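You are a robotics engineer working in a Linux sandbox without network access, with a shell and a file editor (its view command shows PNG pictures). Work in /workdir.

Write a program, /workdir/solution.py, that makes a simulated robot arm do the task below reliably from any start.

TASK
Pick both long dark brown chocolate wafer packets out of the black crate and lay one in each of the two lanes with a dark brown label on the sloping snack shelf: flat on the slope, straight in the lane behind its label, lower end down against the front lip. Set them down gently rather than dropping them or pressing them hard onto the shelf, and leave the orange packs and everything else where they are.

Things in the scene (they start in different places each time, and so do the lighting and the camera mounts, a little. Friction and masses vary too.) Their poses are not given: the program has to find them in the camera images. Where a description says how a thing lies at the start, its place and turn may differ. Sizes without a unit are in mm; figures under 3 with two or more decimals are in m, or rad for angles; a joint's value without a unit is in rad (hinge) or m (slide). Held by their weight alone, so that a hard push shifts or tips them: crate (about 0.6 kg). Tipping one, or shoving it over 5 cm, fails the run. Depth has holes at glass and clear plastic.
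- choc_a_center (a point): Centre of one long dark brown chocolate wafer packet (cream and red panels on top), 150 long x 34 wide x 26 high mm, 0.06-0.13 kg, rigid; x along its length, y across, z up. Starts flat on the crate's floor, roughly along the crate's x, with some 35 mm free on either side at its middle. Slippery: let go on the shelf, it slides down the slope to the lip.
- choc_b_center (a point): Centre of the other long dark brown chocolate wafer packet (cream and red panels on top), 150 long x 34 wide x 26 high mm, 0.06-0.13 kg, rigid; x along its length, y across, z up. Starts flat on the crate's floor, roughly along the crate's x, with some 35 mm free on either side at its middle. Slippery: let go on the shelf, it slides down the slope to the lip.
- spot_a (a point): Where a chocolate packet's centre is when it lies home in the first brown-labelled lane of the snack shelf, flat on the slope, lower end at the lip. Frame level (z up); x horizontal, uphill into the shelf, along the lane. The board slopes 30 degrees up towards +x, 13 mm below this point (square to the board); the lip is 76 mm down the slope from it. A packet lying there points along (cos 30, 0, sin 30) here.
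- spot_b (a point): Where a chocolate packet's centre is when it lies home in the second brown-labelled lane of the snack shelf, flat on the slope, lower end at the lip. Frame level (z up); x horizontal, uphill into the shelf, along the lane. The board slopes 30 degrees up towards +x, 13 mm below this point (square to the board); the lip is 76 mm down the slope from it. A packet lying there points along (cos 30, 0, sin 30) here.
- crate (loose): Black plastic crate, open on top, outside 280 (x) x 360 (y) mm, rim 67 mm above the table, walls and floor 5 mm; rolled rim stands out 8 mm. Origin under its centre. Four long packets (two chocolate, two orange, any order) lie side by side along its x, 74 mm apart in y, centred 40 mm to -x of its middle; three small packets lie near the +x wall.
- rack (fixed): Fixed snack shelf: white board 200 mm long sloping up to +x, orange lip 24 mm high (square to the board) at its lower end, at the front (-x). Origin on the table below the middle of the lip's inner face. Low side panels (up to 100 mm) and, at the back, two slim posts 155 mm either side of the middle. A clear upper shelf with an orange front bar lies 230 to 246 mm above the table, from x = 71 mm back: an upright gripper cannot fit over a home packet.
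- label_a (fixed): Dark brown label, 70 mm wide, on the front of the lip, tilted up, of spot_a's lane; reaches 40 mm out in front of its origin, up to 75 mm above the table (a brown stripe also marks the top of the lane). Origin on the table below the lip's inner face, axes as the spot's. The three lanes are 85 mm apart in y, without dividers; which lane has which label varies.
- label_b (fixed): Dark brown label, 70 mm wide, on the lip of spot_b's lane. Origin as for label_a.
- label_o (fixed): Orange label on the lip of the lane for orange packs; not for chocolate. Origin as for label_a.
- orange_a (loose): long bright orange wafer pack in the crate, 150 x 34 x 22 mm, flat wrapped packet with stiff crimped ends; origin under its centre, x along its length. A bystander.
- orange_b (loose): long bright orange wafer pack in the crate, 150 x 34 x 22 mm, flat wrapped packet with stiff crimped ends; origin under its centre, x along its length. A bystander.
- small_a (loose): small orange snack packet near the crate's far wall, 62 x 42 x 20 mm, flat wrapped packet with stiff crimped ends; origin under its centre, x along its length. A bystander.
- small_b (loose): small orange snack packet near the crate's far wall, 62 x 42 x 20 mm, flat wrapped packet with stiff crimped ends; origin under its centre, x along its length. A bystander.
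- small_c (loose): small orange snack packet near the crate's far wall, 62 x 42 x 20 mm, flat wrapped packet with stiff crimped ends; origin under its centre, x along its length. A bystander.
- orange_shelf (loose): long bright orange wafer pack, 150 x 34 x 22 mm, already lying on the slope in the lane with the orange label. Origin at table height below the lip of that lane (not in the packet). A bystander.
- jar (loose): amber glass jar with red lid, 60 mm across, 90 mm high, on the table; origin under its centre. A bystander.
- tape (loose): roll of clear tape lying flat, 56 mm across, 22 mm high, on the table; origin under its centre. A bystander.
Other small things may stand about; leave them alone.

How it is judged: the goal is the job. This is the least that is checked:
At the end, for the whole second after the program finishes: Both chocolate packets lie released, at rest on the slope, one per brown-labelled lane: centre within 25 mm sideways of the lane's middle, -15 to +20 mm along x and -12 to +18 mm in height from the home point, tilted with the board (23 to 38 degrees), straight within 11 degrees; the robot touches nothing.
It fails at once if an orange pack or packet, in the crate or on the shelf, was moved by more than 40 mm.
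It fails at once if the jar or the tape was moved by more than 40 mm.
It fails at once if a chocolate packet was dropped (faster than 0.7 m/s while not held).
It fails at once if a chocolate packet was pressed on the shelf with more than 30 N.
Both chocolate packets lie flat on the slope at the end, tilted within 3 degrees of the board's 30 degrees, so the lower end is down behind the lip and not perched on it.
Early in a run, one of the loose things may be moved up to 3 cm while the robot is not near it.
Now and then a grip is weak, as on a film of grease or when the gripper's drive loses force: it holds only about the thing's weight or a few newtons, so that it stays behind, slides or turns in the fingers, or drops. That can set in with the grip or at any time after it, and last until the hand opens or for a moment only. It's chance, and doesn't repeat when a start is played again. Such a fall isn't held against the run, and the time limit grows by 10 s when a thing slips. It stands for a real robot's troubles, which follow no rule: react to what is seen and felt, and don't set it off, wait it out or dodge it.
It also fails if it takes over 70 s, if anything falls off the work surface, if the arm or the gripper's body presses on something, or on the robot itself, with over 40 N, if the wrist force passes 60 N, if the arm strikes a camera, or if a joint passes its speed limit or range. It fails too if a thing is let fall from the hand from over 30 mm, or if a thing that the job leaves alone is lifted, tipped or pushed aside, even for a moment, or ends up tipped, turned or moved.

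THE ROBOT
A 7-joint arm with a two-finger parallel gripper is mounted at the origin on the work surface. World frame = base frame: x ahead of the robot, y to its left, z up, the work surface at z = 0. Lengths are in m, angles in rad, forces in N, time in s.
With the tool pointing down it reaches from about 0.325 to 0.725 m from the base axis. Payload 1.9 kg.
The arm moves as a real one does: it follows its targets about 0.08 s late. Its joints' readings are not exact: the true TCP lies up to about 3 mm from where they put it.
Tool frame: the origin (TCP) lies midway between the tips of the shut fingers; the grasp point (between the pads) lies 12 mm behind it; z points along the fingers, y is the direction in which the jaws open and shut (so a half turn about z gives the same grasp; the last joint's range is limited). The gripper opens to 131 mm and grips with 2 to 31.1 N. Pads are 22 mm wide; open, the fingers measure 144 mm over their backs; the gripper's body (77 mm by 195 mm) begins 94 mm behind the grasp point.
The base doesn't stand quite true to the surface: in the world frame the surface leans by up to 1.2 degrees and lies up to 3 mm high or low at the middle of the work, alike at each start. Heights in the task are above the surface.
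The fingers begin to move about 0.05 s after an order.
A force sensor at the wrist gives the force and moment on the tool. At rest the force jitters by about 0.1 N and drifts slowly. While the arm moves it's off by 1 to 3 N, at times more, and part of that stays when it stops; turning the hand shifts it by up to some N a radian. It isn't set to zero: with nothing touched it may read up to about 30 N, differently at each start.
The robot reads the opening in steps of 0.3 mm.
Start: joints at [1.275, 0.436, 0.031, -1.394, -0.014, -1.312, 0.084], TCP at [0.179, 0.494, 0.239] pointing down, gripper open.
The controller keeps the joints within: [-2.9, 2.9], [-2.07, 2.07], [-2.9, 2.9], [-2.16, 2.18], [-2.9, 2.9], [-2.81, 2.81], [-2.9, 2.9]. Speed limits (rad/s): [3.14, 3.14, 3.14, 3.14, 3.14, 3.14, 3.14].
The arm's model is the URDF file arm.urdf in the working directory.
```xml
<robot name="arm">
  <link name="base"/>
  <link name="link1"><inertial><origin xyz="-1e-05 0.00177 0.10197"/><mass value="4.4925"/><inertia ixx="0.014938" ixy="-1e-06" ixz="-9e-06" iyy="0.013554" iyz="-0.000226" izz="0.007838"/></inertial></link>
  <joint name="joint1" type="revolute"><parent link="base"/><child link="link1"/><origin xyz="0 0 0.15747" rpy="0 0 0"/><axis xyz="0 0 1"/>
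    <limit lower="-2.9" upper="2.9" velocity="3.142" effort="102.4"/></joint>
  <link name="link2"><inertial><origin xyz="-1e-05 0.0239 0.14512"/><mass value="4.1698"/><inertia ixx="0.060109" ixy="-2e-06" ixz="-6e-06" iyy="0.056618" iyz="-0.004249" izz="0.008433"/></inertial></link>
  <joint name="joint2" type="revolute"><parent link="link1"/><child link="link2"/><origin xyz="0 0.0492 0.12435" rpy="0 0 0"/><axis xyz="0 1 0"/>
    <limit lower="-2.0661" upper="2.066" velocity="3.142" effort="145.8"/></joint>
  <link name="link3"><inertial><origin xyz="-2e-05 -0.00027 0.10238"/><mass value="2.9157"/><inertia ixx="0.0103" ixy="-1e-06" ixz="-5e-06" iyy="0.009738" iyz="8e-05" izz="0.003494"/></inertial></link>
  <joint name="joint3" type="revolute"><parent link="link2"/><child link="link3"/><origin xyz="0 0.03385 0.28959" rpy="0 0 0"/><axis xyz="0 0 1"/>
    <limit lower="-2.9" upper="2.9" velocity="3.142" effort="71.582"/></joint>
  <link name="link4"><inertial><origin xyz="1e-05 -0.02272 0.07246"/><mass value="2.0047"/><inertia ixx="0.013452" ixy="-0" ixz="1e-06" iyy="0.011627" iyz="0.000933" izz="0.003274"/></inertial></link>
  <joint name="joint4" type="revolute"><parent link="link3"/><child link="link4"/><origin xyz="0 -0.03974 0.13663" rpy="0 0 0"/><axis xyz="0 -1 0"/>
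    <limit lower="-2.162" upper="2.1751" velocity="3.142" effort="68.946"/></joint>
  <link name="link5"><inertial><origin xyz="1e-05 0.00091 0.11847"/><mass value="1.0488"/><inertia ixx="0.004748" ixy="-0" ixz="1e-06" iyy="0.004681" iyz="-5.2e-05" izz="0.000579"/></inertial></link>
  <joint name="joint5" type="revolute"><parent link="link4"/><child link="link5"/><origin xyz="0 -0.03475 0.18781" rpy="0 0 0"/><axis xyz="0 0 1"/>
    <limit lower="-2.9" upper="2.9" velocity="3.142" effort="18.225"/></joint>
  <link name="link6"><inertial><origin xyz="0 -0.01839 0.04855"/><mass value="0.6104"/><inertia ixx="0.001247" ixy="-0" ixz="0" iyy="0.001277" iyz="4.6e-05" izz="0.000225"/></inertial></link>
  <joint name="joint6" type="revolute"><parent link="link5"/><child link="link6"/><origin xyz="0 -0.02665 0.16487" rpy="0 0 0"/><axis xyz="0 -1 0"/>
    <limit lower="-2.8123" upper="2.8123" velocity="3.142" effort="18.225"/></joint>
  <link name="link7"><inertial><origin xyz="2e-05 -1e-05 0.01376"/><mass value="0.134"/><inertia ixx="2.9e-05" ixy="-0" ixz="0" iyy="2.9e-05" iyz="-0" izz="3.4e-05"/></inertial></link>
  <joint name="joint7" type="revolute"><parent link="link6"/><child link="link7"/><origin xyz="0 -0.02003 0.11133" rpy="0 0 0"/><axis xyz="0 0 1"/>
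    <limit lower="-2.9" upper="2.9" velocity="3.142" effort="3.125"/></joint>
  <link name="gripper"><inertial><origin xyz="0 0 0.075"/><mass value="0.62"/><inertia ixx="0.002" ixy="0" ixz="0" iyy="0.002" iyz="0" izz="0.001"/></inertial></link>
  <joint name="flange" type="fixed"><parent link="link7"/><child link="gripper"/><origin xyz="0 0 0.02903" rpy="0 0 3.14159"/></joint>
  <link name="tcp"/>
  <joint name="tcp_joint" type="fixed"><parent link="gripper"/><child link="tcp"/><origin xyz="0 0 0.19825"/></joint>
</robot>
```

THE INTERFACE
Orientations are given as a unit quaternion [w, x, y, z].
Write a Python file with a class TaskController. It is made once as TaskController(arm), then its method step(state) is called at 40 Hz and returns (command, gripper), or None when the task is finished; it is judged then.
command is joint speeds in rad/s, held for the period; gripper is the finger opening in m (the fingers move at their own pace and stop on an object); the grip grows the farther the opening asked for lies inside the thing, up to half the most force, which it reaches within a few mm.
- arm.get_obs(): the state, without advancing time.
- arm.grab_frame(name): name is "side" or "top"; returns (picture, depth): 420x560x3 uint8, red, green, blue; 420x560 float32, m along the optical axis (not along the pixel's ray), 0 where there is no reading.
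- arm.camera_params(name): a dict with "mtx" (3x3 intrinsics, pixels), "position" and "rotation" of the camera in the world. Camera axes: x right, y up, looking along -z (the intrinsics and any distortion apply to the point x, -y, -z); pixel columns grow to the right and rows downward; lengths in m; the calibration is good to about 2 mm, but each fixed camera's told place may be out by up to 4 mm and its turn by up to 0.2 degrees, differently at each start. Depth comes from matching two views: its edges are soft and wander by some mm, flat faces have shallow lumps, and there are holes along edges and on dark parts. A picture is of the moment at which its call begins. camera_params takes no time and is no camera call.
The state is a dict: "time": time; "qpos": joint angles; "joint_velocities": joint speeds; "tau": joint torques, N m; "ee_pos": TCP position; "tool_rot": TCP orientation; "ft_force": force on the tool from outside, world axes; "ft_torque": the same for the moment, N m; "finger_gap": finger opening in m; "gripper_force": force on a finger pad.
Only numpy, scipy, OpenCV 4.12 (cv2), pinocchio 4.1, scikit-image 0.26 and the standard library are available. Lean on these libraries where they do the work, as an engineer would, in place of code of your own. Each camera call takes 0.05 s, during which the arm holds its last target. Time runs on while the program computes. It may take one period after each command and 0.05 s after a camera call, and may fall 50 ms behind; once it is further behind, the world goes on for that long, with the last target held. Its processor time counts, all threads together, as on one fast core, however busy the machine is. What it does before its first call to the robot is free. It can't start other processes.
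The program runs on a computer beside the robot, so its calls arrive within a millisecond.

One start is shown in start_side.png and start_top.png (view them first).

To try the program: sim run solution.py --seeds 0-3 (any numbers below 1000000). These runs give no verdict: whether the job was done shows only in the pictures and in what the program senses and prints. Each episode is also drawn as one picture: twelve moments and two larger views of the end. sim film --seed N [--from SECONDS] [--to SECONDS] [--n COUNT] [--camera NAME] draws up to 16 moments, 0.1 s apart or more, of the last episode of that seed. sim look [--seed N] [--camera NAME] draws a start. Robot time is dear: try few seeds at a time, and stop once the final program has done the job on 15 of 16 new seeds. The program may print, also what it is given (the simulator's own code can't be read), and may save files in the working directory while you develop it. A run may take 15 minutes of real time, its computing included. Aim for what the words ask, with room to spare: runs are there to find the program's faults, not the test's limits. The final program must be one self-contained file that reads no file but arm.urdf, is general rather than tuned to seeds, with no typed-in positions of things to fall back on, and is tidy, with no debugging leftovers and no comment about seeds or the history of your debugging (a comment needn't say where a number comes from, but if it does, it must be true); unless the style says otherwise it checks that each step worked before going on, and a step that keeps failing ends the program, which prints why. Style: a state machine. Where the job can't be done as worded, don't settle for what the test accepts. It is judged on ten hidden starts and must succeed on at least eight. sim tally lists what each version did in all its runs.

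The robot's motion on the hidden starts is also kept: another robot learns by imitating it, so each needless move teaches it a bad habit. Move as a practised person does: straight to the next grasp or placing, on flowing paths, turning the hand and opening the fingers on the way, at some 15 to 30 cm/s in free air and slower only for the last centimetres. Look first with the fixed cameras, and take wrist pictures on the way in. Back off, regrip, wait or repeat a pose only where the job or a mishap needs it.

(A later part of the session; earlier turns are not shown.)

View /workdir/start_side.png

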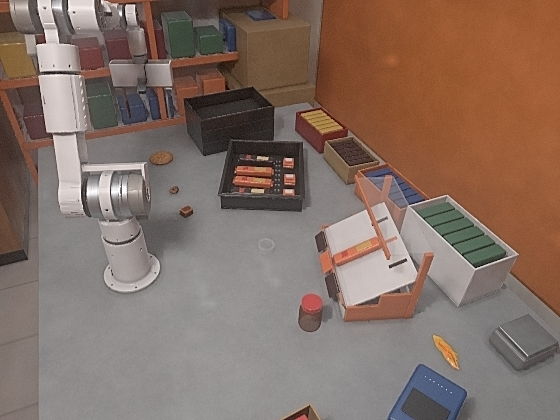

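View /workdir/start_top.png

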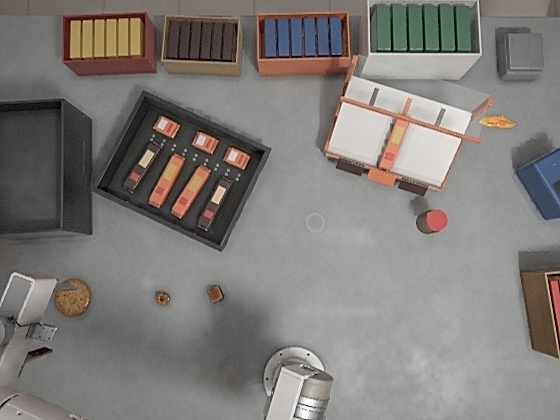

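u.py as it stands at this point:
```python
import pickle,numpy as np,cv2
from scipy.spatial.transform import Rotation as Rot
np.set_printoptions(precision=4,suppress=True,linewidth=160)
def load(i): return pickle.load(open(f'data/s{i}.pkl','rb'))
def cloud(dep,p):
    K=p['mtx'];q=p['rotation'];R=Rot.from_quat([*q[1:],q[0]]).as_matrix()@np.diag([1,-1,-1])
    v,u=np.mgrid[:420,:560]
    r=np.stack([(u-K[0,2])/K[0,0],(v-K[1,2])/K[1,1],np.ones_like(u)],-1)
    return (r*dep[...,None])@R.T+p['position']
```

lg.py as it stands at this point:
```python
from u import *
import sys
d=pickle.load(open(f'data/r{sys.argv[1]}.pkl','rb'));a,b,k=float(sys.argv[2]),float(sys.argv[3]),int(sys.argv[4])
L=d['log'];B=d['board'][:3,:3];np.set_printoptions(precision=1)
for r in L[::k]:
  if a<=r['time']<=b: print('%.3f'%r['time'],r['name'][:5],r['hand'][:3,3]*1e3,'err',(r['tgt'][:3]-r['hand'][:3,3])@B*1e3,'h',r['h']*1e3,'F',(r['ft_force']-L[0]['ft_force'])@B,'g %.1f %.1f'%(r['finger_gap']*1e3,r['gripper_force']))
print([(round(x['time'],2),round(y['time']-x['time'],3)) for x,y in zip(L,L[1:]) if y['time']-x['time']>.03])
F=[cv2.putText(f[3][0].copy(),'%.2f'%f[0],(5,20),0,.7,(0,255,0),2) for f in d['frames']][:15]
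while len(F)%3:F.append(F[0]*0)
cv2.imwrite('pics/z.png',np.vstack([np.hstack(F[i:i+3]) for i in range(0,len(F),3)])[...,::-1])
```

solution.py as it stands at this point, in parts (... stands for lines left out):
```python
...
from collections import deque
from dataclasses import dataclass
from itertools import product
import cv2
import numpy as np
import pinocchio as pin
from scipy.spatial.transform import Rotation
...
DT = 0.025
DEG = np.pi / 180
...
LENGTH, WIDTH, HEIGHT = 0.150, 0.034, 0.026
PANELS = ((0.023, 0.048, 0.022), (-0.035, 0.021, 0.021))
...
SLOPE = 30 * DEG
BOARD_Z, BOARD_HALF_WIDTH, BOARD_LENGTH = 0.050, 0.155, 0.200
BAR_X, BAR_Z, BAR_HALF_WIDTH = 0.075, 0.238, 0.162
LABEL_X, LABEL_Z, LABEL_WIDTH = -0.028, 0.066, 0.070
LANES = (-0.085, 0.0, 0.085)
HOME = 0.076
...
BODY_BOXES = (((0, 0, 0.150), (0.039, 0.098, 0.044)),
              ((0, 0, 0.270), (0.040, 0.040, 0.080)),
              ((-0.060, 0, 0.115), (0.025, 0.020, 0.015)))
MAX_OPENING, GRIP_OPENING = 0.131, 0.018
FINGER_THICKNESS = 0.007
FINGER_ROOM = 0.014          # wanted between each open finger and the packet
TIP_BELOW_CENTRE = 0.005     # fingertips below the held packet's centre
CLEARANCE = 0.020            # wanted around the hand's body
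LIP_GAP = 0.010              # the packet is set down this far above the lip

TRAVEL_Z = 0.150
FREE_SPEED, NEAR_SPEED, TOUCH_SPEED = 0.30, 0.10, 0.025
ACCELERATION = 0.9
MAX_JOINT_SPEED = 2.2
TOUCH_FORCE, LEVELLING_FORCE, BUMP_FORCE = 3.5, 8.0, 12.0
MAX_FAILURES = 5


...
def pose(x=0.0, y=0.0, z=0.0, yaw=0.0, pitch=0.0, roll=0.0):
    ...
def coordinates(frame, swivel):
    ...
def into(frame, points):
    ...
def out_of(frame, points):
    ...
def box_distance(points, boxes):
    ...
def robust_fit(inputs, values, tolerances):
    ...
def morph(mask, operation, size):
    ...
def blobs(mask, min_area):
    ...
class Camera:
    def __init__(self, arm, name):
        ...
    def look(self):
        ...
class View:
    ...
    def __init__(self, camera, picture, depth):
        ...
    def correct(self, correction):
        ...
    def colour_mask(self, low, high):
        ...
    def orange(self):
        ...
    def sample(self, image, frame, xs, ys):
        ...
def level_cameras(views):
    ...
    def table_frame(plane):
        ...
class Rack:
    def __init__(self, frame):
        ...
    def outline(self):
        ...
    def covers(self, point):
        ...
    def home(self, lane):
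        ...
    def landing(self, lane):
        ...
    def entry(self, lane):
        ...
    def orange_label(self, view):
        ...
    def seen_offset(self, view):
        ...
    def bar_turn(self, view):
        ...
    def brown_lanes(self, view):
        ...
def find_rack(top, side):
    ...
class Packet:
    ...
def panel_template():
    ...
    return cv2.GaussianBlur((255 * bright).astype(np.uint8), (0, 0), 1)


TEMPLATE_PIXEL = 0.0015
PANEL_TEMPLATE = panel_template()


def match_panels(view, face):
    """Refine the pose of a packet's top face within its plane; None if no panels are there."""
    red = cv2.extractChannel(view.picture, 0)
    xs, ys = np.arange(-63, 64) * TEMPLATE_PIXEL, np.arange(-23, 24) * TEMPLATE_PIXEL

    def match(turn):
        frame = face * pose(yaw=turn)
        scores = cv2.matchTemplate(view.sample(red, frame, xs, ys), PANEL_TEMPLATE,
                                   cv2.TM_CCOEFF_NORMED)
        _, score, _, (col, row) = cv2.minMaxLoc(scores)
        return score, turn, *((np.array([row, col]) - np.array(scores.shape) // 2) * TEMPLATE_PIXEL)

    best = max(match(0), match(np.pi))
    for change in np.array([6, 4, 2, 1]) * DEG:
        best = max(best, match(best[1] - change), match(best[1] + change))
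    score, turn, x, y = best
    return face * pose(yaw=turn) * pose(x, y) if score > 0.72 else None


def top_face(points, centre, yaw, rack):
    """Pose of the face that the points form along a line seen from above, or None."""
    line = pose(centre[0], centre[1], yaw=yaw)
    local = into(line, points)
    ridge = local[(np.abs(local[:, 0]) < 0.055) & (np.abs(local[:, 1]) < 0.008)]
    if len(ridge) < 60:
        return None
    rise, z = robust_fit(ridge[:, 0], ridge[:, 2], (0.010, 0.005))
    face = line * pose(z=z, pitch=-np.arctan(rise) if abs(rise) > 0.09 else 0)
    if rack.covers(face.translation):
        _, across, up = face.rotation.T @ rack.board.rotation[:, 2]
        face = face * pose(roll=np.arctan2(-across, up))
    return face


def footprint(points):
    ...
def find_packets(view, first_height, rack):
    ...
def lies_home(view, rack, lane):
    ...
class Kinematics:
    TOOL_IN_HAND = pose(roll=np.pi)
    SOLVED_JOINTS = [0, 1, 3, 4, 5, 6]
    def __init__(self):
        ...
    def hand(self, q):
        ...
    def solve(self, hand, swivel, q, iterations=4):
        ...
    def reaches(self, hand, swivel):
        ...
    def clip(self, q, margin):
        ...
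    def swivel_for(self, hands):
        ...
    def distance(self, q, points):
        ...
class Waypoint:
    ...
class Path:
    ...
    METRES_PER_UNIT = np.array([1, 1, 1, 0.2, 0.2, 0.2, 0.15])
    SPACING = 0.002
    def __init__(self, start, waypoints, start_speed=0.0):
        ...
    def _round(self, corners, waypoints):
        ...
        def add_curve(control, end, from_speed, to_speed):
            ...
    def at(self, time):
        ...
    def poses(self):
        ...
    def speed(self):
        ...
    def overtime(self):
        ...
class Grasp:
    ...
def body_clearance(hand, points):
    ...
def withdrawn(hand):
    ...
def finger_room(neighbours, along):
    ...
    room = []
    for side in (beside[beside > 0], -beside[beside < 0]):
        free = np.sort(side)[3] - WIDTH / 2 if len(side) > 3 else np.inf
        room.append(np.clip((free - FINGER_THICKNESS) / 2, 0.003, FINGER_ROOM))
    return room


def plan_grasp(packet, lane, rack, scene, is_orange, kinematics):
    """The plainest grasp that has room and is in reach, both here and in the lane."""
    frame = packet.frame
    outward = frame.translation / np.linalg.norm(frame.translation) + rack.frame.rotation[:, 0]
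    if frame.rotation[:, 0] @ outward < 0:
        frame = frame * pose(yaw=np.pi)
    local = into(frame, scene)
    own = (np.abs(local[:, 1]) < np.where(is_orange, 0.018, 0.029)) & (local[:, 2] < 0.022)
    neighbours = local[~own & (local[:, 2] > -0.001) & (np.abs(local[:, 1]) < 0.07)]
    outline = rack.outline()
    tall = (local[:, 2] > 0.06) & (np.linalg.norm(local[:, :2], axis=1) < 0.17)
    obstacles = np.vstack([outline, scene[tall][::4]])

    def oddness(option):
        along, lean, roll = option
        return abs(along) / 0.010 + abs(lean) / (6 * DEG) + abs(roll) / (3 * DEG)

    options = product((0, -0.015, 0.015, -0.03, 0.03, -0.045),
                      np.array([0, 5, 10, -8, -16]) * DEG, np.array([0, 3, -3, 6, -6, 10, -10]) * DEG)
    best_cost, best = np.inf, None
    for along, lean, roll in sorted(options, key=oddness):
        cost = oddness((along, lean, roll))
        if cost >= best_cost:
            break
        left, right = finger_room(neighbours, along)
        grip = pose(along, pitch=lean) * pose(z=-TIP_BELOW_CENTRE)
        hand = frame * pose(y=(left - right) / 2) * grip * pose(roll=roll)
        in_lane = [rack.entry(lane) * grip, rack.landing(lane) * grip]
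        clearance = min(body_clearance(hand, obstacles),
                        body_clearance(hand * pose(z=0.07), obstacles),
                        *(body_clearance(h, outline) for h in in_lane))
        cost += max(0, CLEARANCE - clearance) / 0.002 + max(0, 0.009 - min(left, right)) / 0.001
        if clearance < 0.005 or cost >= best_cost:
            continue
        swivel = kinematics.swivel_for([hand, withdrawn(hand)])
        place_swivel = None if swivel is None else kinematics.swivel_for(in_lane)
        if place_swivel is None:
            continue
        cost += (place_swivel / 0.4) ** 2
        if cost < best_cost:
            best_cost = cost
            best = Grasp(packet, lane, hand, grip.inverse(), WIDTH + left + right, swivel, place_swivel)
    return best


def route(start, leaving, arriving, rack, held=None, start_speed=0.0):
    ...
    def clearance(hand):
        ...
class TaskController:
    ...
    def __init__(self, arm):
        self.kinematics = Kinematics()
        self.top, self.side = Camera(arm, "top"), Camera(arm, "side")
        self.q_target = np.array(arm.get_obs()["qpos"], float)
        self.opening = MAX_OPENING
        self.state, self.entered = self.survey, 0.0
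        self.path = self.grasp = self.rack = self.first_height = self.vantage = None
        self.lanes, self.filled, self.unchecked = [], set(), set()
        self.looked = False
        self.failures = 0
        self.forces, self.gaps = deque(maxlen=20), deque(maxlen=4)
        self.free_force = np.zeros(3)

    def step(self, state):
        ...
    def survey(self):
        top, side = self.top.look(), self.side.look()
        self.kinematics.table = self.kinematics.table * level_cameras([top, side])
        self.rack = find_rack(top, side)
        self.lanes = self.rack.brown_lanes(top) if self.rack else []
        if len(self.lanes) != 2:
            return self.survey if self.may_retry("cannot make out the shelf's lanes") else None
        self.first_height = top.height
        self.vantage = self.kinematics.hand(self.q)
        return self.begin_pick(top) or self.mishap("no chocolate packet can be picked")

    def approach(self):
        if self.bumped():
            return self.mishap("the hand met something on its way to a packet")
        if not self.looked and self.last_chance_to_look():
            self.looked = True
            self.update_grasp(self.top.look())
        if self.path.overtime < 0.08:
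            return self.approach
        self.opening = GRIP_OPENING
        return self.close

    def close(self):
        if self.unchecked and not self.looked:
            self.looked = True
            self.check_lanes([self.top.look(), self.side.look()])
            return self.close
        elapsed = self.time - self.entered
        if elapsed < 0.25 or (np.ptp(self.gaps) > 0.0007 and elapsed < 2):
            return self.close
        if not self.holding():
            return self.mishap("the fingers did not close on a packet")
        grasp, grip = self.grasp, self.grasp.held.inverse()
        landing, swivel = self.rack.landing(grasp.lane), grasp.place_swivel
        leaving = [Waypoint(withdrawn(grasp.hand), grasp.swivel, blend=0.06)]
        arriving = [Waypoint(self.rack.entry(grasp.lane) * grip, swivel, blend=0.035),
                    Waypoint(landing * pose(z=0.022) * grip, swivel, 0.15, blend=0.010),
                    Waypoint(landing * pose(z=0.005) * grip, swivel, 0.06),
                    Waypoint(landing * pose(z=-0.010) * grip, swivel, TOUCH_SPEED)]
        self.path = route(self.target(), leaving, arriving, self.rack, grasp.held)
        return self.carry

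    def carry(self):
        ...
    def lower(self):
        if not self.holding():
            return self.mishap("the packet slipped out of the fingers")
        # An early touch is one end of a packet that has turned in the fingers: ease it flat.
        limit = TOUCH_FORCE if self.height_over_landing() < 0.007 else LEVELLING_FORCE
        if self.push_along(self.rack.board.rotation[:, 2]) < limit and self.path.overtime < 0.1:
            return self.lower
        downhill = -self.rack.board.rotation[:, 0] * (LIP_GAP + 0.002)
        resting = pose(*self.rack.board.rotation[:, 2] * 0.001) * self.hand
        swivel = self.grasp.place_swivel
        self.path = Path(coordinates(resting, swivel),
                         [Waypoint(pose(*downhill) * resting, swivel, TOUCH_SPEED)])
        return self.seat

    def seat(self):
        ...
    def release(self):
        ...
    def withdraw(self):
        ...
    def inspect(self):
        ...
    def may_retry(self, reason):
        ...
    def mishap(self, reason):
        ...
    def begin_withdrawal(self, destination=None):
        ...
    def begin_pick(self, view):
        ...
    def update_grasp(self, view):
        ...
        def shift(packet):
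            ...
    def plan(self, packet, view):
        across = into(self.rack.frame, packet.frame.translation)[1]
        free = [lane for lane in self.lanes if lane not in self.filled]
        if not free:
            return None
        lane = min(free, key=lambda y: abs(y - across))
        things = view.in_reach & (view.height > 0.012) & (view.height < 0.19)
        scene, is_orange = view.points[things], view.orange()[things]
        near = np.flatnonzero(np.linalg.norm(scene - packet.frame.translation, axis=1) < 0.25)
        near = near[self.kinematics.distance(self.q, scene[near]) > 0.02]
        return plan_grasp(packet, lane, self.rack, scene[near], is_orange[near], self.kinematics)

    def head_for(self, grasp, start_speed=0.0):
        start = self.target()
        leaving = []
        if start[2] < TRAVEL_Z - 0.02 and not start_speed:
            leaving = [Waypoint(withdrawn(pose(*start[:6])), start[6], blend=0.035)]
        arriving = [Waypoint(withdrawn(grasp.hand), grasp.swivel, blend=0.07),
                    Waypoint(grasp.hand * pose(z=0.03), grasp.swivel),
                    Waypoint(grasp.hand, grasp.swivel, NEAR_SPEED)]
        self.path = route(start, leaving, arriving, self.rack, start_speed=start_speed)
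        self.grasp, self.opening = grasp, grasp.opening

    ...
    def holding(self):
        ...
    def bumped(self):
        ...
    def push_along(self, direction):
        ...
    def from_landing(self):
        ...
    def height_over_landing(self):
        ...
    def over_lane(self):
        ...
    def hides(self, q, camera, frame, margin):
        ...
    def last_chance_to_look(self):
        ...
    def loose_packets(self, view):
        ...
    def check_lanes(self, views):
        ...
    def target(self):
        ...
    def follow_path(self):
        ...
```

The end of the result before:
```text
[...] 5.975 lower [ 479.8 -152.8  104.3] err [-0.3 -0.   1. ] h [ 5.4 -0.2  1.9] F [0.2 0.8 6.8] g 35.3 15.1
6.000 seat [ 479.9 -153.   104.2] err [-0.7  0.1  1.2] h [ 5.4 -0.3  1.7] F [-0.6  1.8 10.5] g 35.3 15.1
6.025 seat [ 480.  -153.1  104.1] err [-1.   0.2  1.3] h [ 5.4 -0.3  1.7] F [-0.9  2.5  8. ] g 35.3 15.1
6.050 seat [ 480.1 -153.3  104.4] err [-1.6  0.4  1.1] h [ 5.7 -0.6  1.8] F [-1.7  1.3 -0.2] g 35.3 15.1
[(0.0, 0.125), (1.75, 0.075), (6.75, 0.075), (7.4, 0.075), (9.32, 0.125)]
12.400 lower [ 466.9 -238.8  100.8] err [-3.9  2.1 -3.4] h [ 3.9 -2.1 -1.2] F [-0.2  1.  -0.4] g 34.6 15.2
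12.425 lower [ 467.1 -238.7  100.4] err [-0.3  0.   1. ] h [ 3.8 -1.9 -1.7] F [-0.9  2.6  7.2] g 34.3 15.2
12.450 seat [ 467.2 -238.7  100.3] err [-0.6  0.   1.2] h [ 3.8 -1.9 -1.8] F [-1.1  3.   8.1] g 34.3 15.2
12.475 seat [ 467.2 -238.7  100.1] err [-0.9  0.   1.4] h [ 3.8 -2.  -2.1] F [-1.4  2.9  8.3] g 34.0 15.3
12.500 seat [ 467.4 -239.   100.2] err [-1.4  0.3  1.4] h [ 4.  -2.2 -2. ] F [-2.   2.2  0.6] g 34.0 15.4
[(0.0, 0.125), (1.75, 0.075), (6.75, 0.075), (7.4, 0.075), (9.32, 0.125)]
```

```bash
cd /workdir; python - <<'E'
s=open('solution.py').read()
def R(a,b):
    global s
    assert s.count(a)==1,a
    s=s.replace(a,b)
R('''        self.q_target = np.array(arm.get_obs()["qpos"], float)
''','''        # Joint speeds add up from the arm's own first target, below which it sags at first.
        q = np.array(arm.get_obs()["qpos"], float)
        self.q_target = START_JOINTS if np.allclose(q, START_JOINTS, atol=0.015) else q
''')
R("TRAVEL_Z = 0.150\n","START_JOINTS = np.array([1.275, 0.436, 0.031, -1.394, -0.014, -1.312, 0.084])\nTRAVEL_Z = 0.150\n")
R("0.30, 0.10, 0.025","0.30, 0.10, 0.018")
R('''Waypoint(landing * pose(z=0.022) * grip, swivel, 0.15, blend=0.010),
                    Waypoint(landing * pose(z=0.005) * grip, swivel, 0.06),''','''Waypoint(landing * pose(z=0.024) * grip, swivel, 0.15, blend=0.008),
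                    Waypoint(landing * pose(z=0.005) * grip, swivel, 2 * TOUCH_SPEED),''')
R("resting, swivel, TOUCH_SPEED)","resting, swivel, 1.5 * TOUCH_SPEED)")
R("(LIP_GAP + 0.002)","(LIP_GAP + 0.001)")
R("rotation[:, 2] * 0.001)","rotation[:, 2] * 0.0005)")
R('''        grip = pose(along, pitch=lean) * pose(z=-TIP_BELOW_CENTRE)
        hand = frame * pose(y=(left - right) / 2) * grip * pose(roll=roll)
''','''        grip = pose(along, pitch=lean, roll=roll) * pose(z=-TIP_BELOW_CENTRE)
        hand = frame * pose(y=(left - right) / 2) * grip
''')
R("scene, is_orange, kinematics):","scene, is_orange, fixtures, kinematics):")
R('''    tall = (local[:, 2] > 0.06) & (np.linalg.norm(local[:, :2], axis=1) < 0.17)
    obstacles = np.vstack([outline, scene[tall][::4]])
''','''    near = np.linalg.norm(fixtures - frame.translation, axis=1) < 0.25
    obstacles = np.vstack([outline, fixtures[near]])
''')
a=s.index("        things = view.in_reach");b=s.index("    def head_for")
s=s[:a]+'''        arm = morph(view.height - self.first_height > 0.09, cv2.MORPH_DILATE, 13)
        things = view.in_reach & (view.height > 0.012) & ~arm
        return plan_grasp(packet, lane, self.rack, view.points[things], view.orange()[things],
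                          self.fixtures, self.kinematics)

'''+s[b:]
R('''        self.first_height = top.height
''','''        self.first_height = top.height
        tall = top.points[top.in_reach & (top.height > 0.08) & (top.height < 0.19)][::4]
        in_rack = box_distance(into(self.rack.frame, tall), [((0.1, 0, 0), (0.13, 0.2, 1))]) == 0
        self.fixtures = tall[~in_rack & (self.kinematics.distance(self.q, tall) > 0.12)]
''')
R("self.first_height = self.vantage","self.first_height = self.fixtures = self.vantage")
R("if not self.looked and self.last_chance_to_look():","if not (self.looked or self.filled) and self.last_chance_to_look():")
open('solution.py','w').write(s)
E
cat > extra.txt <<'E'
_B2=TaskController
class TaskController(_B2):
    def lower(s):
        if not s.looked and s.height_over_landing()<.03: s.looked=True; s.side.look()
        return super().lower()
E
cat solution.py wrap.txt extra.txt > dev.py; sim run dev.py --seeds 5-12 | grep -v drawn
```

```text
seed 5: ran (15.62 s)
  peaks (forces smoothed over 0.04 s; joint_speed as a share of its limit): {'wrist_N': 10.26, 'joint_speed': 0.36}
  printed:
      t=0.00 head_for [ 0.588  0.338  0.011 -0.097  0.     0.     0.   ] lane 0.085 open 0.062 [ 0. -0.  0.] True
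      t=7.10 head_for [ 0.585  0.194  0.008 -0.071  0.     0.     0.   ] lane 0.0 open 0.062 [ 0. -0.  0.] True
    Done: both chocolate packets lie in their lanes.
    key 60055 approach@0.1 close@2.9 carry@3.2 lower@5.5 seat@6.4(1,-2) release@7.0(-10,-2) approach@7.2 close@9.4 carry@9.7 lower@11.9 seat@12.9(1,-5) release@13.4(-10,-4) withdraw@13.6 inspect@14.2
seed 6: ran (17.57 s)
  peaks (forces smoothed over 0.04 s; joint_speed as a share of its limit): {'wrist_N': 6.3, 'joint_speed': 0.32}
  printed:
      t=0.00 head_for [ 0.487  0.421  0.01   0.256 -0.     0.     0.   ] lane 0.0 open 0.061 [ 0. -0.  0.] True
      t=7.55 head_for [ 0.521  0.275  0.01   0.144 -0.     0.     0.   ] lane -0.085 open 0.061 [ 0. -0.  0.] True
    Done: both chocolate packets lie in their lanes.
    key 60338 approach@0.1 close@2.5 carry@2.8 lower@5.9 seat@6.9(1,-3) release@7.4(-10,-3) approach@7.6 close@10.7 carry@11.0 lower@13.9 seat@14.9(1,-3) release@15.4(-10,-3) withdraw@15.6 inspect@16.2
seed 7: ran (15.8 s)
  peaks (forces smoothed over 0.04 s; joint_speed as a share of its limit): {'wrist_N': 6.1, 'joint_speed': 0.46}
  printed:
      t=0.00 head_for [ 0.53   0.277  0.013 -0.304  0.     0.     0.   ] lane 0.085 open 0.062 [ 0. -0.  0.] True
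      t=7.22 head_for [ 0.497  0.136  0.013 -0.144  0.     0.     0.   ] lane -0.085 open 0.062 [ 0. -0.  0.] True
    Done: both chocolate packets lie in their lanes.
    key 3287 approach@0.1 close@2.9 carry@3.2 lower@5.7 seat@6.5(1,-1) release@7.1(-10,-0) approach@7.3 close@9.8 carry@10.1 lower@12.6 seat@13.1(0,5) release@13.7(-8,6) withdraw@13.8 inspect@14.4
seed 8: ran (20.57 s, 0.07 s of it while the program computed)
  peaks (forces smoothed over 0.04 s; joint_speed as a share of its limit): {'wrist_N': 7.94, 'joint_speed': 0.38}
  printed:
      t=0.00 head_for [ 0.436  0.229  0.014  0.337 -0.     0.     0.   ] lane 0.0 open 0.062 [ 0. -0.  0.] True
      t=7.20 head_for [ 0.498  0.094  0.013  0.334 -0.     0.     0.   ] lane -0.085 open 0.062 [ 0. -0.  0.] True
    Retrying: a packet is out of sight or cannot be picked.
    Done: both chocolate packets lie in their lanes.
    key 34871 approach@0.1 close@2.6 carry@2.9 lower@5.7 seat@6.5(1,0) release@7.0(-8,1) approach@7.3 close@10.1 carry@10.4 lower@13.1 seat@13.9(0,-1) release@14.5(-7,-0) withdraw@14.7 inspect@15.2 withdraw@15.4 inspect@19.1
seed 9: ran (16.15 s)
  peaks (forces smoothed over 0.04 s; joint_speed as a share of its limit): {'wrist_N': 6.7, 'joint_speed': 0.7}
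  printed:
      t=0.00 head_for [ 0.536  0.239  0.011 -0.241  0.     0.     0.   ] lane 0.085 open 0.062 [ 0. -0.  0.] True
      t=7.35 head_for [ 0.481  0.101  0.012 -0.458  0.     0.     0.   ] lane 0.0 open 0.062 [ 0. -0.  0.] True
    Done: both chocolate packets lie in their lanes.
    key 19084 approach@0.1 close@3.0 carry@3.3 lower@5.9 seat@6.7(0,0) release@7.2(-9,0) approach@7.4 close@10.0 carry@10.3 lower@12.7 seat@13.4(0,1) release@14.0(-9,1) withdraw@14.2 inspect@14.8
seed 10: ran (16.65 s)
  peaks (forces smoothed over 0.04 s; joint_speed as a share of its limit): {'wrist_N': 9.81, 'joint_speed': 0.5}
  printed:
      t=0.00 head_for [ 0.553  0.285  0.012 -0.283  0.     0.     0.   ] lane 0.085 open 0.062 [ 0. -0.  0.] True
      t=7.42 head_for [ 0.497  0.143  0.012 -0.401  0.     0.     0.   ] lane -0.085 open 0.062 [ 0. -0.  0.] True
    Done: both chocolate packets lie in their lanes.
    key 57772 approach@0.1 close@3.0 carry@3.2 lower@6.0 seat@6.8(1,0) release@7.3(-8,1) approach@7.5 close@10.1 carry@10.4 lower@13.2 seat@13.9(0,0) release@14.5(-7,1) withdraw@14.7 inspect@15.2
seed 11: ran (20.27 s)
  peaks (forces smoothed over 0.04 s; joint_speed as a share of its limit): {'wrist_N': 8.25, 'joint_speed': 0.31}
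  printed:
      t=0.00 head_for [ 0.429  0.212  0.011  0.045 -0.     0.     0.   ] lane 0.085 open 0.062 [ 0. -0.  0.] True
      t=1.40 head_for [ 0.43   0.213  0.011  0.02  -0.     0.     0.   ] lane 0.085 open 0.061 [ 0. -0.  0.] True
      t=7.17 head_for [ 0.443  0.141  0.011  0.139 -0.     0.     0.   ] lane 0.0 open 0.062 [ 0. -0.  0.] True
    Retrying: a packet is out of sight or cannot be picked.
    Done: both chocolate packets lie in their lanes.
    key 79611 approach@0.1 close@2.7 carry@3.0 lower@5.6 seat@6.5(1,-2) release@7.0(-10,-2) approach@7.2 close@10.0 carry@10.3 lower@12.9 seat@13.8(1,-2) release@14.4(-9,-2) withdraw@14.6 inspect@15.2 withdraw@15.3 inspect@18.9
seed 12: ran (16.32 s)
  peaks (forces smoothed over 0.04 s; joint_speed as a share of its limit): {'wrist_N': 8.88, 'joint_speed': 0.44}
  printed:
      t=0.00 head_for [ 0.594  0.318  0.012 -0.061  0.     0.     0.   ] lane 0.085 open 0.062 [ 0. -0.  0.] True
      t=7.60 head_for [ 0.6    0.092  0.012  0.041 -0.     0.     0.   ] lane 0.0 open 0.062 [ 0. -0.  0.] True
    Done: both chocolate packets lie in their lanes.
    key 20864 approach@0.1 close@2.9 carry@3.2 lower@6.0 seat@6.9(0,-2) release@7.5(-8,-1) approach@7.7 close@10.1 carry@10.4 lower@12.7 seat@13.7(0,-2) release@14.2(-5,-1) withdraw@14.3 inspect@14.9
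8 run
```

```bash
cd /workdir; cat > rp.py <<'E'
from u import *
import solution as S
class A:
    def __init__(s,d): s.d=d;s.i=0
    def camera_params(s,n): return s.d[n+'_p']
    def get_obs(s): return s.d['log'][0]
    def grab_frame(s,n): s.i+=1;return s.d['frames'][s.i-1][3]
def replay(k):
    d=pickle.load(open(f'data/r{k}.pkl','rb'));c=S.TaskController(A(d));c.step(d['log'][0])
    return d,c,[(t,n,q,S.View(getattr(c,n),*f)) for t,n,q,f in d['frames']]
def crop(v,p,r=55,z=3.5):
    u=v.camera.mtx@S.into(v.camera.frame,p);u=u[:2]/u[2]
    return cv2.resize(cv2.getRectSubPix(v.picture,(2*r,2*r),tuple(map(float,u))),None,fx=z,fy=z,interpolation=cv2.INTER_CUBIC)[...,::-1]
E
cat > v.py <<'E'
from rp import *
rows=[]
src=open('solution.py').read()
a=src.index('def match_panels');b=src.index('def top_face')
exec(src[a:b].replace("    return face * pose(yaw=turn)","    print('   sc %.2f turn %.0f xy %.0f %.0f'%(score,turn/DEG,x*1e3,y*1e3),end=' ')\n    return face * pose(yaw=turn)"),S.__dict__)
for k in(34871,79611,3287,60055):
    d,c,F=replay(k);print()
    for t,n,q,v in F[5:]:
        for l in c.lanes: print(k,round(t,1),n,l,S.lies_home(v,c.rack,l),'hid',c.hides(q,v.camera,c.rack.home(l),.01))
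    rows.append(np.hstack([crop(F[i][3],c.rack.home(0).translation) for i in(3,7,8,9)]))
cv2.imwrite('pics/z.png',np.vstack(rows))
E
python v.py; python lg.py 3287 9.9 13.9 6
```

View /workdir/pics/z.png

```text
   sc 0.96 turn 180 xy 0 0    sc 0.96 turn 181 xy -3 0    sc 0.45 turn 176 xy -5 3    sc 0.47 turn 180 xy -32 -2 
   sc 0.43 turn 0 xy 2 20 34871 10.1 top -0.085 False hid False
   sc 0.82 turn 0 xy 5 -6 34871 10.1 top 0.0 True hid False
   sc 0.44 turn 193 xy 5 -9 34871 10.1 side -0.085 False hid False
   sc 0.89 turn 1 xy 0 -2 34871 10.1 side 0.0 True hid False
   sc 0.68 turn 181 xy -3 -18 34871 13.1 side -0.085 False hid True
   sc 0.38 turn 184 xy 0 3 34871 13.1 side 0.0 False hid True
   sc 0.55 turn -1 xy 14 -5 34871 15.2 top -0.085 False hid True
   sc 0.71 turn 0 xy 6 -6 34871 15.2 top 0.0 False hid False
   sc 0.77 turn 2 xy 0 -2 34871 15.2 side -0.085 True hid True
   sc 0.50 turn 186 xy 24 3 34871 15.2 side 0.0 False hid True
   sc 0.81 turn 0 xy 5 -6 34871 19.1 top -0.085 True hid False
   sc 0.82 turn 0 xy 5 -6 34871 19.1 top 0.0 True hid False
   sc 0.91 turn 0 xy 0 0 34871 19.1 side -0.085 True hid False
   sc 0.90 turn 1 xy 0 -2 34871 19.1 side 0.0 True hid False
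   sc 0.97 turn 180 xy 8 2    sc 0.97 turn 179 xy 9 2    sc 0.43 turn 6 xy -34 -2    sc 0.48 turn -1 xy 3 -5    sc 0.47 turn -2 xy 3 -3 
   sc 0.38 turn 0 xy 10 -14 79611 10.0 top 0.0 False hid False
   sc 0.87 turn 0 xy 2 0 79611 10.0 top 0.085 True hid False
   sc 0.37 turn 1 xy 0 20 79611 10.0 side 0.0 False hid False
   sc 0.86 turn 1 xy 2 5 79611 10.0 side 0.085 True hid False
   sc 0.47 turn 190 xy -9 -20 79611 12.9 side 0.0 False hid True
   sc 0.53 turn 179 xy 16 -6 79611 12.9 side 0.085 False hid True
   sc 0.48 turn 2 xy -2 -2 79611 15.2 top 0.0 False hid True
   sc 0.80 turn -1 xy 0 0 79611 15.2 top 0.085 True hid False
   sc 0.67 turn 1 xy 2 3 79611 15.2 side 0.0 False hid True
   sc 0.58 turn 186 xy 21 -3 79611 15.2 side 0.085 False hid True
   sc 0.79 turn 0 xy 2 -2 79611 18.9 top 0.0 True hid False
   sc 0.87 turn 0 xy 2 0 79611 18.9 top 0.085 True hid False
   sc 0.89 turn 1 xy 2 3 79611 18.9 side 0.0 True hid False
   sc 0.86 turn 1 xy 2 5 79611 18.9 side 0.085 True hid False
   sc 0.95 turn 179 xy 8 2    sc 0.95 turn 183 xy 3 0    sc 0.50 turn 175 xy -3 0    sc 0.49 turn 174 xy -3 3 
   sc 0.31 turn 176 xy 8 -20 3287 9.8 top -0.085 False hid False
   sc 0.95 turn 1 xy 0 0 3287 9.8 top 0.085 True hid False
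   sc 0.36 turn 2 xy -30 15 3287 9.8 side -0.085 False hid False
   sc 0.82 turn 1 xy 0 3 3287 9.8 side 0.085 True hid False
   sc 0.65 turn 3 xy 3 20 3287 12.6 side -0.085 False hid True
   sc 0.47 turn -2 xy -8 5 3287 12.6 side 0.085 False hid True
   sc 0.58 turn 5 xy 0 -2 3287 14.4 top -0.085 False hid True
   sc 0.95 turn 1 xy 0 0 3287 14.4 top 0.085 True hid False
   sc 0.87 turn 1 xy 0 3 3287 14.4 side -0.085 True hid True
   sc 0.46 turn -2 xy 2 5 3287 14.4 side 0.085 False hid True
   sc 0.95 turn 180 xy 5 2    sc 0.96 turn 179 xy 3 3    sc 0.47 turn 179 xy -5 3    sc 0.48 turn -1 xy 2 -5    sc 0.52 turn 0 xy -27 -3 
   sc 0.36 turn 167 xy 28 -20 60055 9.4 top 0.0 False hid False
   sc 0.86 turn 0 xy -2 0 60055 9.4 top 0.085 True hid False
   sc 0.47 turn 193 xy 20 -20 60055 9.4 side 0.0 False hid False
   sc 0.79 turn 1 xy 2 3 60055 9.4 side 0.085 True hid False
   sc 0.53 turn 0 xy 22 -16 60055 11.9 side 0.0 False hid True
   sc 0.56 turn 0 xy 2 3 60055 11.9 side 0.085 False hid True
   sc 0.68 turn 3 xy -2 -2 60055 14.2 top 0.0 False hid True
   sc 0.67 turn -1 xy -2 0 60055 14.2 top 0.085 False hid True
   sc 0.76 turn 1 xy 3 3 60055 14.2 side 0.0 True hid False
   sc 0.76 turn -1 xy 2 3 60055 14.2 side 0.085 False hid True
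9.950 close [497.2 135.9  12.9] err [-0.3 -0.4 -0.1] h [-248.1  434.1   43.5] F [ 0.6 -0.9 -0.1] g 34.3 16.9
10.100 carry [497.1 135.9  12.9] err [ 2.  -0.3  3.8] h [-248.2  434.    43.6] F [ 0.1 -0.3 -0.9] g 34.3 15.4
10.250 carry [494.9 135.4  22. ] err [11.   0.8 15.4] h [-245.3  432.8   52.4] F [-1.2 -0.3 -1.8] g 34.3 15.4
10.400 carry [495.6 136.1  53.6] err [15.8 -0.1 24.4] h [-229.1  433.7   79.6] F [-0.6 -2.2 -0.4] g 34.3 15.4
10.550 carry [497.  136.4  99.2] err [13.6 -6.1 18.3] h [-205.3  434.5  118.5] F [ 0.7 -1.   1.1] g 34.3 15.4
10.700 carry [498.4 126.  132.9] err [ 10.2 -15.    5.8] h [-184.3  425.1  145.2] F [-1.4 -0.1  0.8] g 34.3 15.4
10.850 carry [500.5 100.6 148.9] err [  9.7 -25.9  -5. ] h [-167.3  401.9  153.9] F [-0.7  0.2  1.2] g 34.3 15.4
11.000 carry [503.3  57.8 151.1] err [  9.2 -26.4  -7.7] h [-151.6  362.5  147.4] F [ 0.4  0.7 -1.3] g 34.3 15.4
11.150 carry [506.5  13.9 150.6] err [  9.4 -26.1  -7.8] h [-136.6  322.3  138.1] F [-1.5 -0.7 -1.2] g 34.3 15.4
11.300 carry [509.9 -29.8 150.3] err [  9.4 -26.   -7.8] h [-121.3  282.3  128.9] F [-0.9 -1.1 -0.3] g 34.3 15.4
11.450 carry [513.4 -73.8 150. ] err [  9.3 -25.8  -7.9] h [-106.   242.1  119.7] F [-0.2 -0.8 -0.2] g 34.3 15.4
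11.600 carry [ 516.7 -117.3  149.7] err [  9.4 -25.8  -8.1] h [-90.9 202.2 110.5] F [ 0.1 -0.8 -0.4] g 34.3 15.4
11.750 carry [ 520.4 -160.9  150. ] err [  8.9 -26.   -8.6] h [-75.2 162.5 101.7] F [-0.5 -1.9 -0.3] g 34.3 15.4
11.900 carry [ 522.9 -204.2  148.8] err [ 10.3 -26.   -8.4] h [-61.3 122.7  92.2] F [-1.3  0.6  0.6] g 34.3 15.4
12.050 carry [ 526.4 -247.6  148.2] err [ 10.4 -26.2  -8.3] h [-46.2  83.   82.8] F [-1.5  0.1 -0.2] g 34.0 15.5
12.200 carry [ 530.  -291.1  147.7] err [  9.7 -23.3  -8.5] h [-31.1  43.3  73.2] F [-0.1 -0.3 -0.4] g 34.0 15.5
12.350 carry [ 535.  -328.4  144.8] err [  8.3  -7.5 -15.3] h [-17.7   9.9  62.1] F [-0.5 -1.8  0.1] g 34.0 15.5
12.500 carry [ 550.4 -345.8  131.8] err [  5.7   1.2 -15.5] h [-6.7 -1.2 40.6] F [-1.  -1.7  0. ] g 34.0 15.5
12.700 lower [ 564.4 -349.5  114.9] err [ 2.7  0.  -3.3] h [-2.6 -0.  18.8] F [-1.  -0.3 -0.8] g 34.0 15.6
12.850 lower [ 568.7 -351.5  113.2] err [-0.6  0.4 -4.8] h [ 0.6 -0.4 15. ] F [-0.9 -0.4 -0.4] g 34.0 15.6
13.000 lower [ 571.3 -352.2  107.7] err [-0.2  0.1 -4. ] h [ 0.2 -0.1  8.8] F [-0.4 -0.6 -0.3] g 34.0 15.5
13.150 seat [ 573.5 -353.4  104.6] err [-1.7  0.4  0.7] h [ 0.8 -0.6  5. ] F [-0.5 -1.   5.4] g 34.0 15.6
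13.300 seat [ 572.2 -351.2  103.8] err [-3.1 -1.2  0.5] h [-1.3  1.1  5.2] F [ 0.1 -0.6 -0.5] g 34.0 15.5
13.450 seat [ 568.3 -350.3  101.6] err [-2.6 -0.7  0.4] h [-5.8  0.6  5.3] F [-0.1 -0.8 -0.5] g 34.0 15.5
13.600 seat [ 566.5 -350.   101.3] err [-3.3 -0.4 -0.2] h [-7.6  0.3  5.9] F [ 1.3 -0.6 -0.8] g 34.0 15.5
13.750 relea [ 563.8 -349.2   99.7] err [-0.1 -0.2 -0.3] h [-10.8   0.1   6. ] F [-0.5 -1.1 -0. ] g 42.6 0.0
13.900 withd [ 563.8 -349.   100.3] err [-0.3 -0.4  6.3] h [-10.5   0.3   6.5] F [-0.1 -0.9 -0.3] g 60.7 0.0
[(0.0, 0.125), (1.48, 0.075), (5.72, 0.075), (7.22, 0.075), (9.75, 0.125), (12.6, 0.075)]
```

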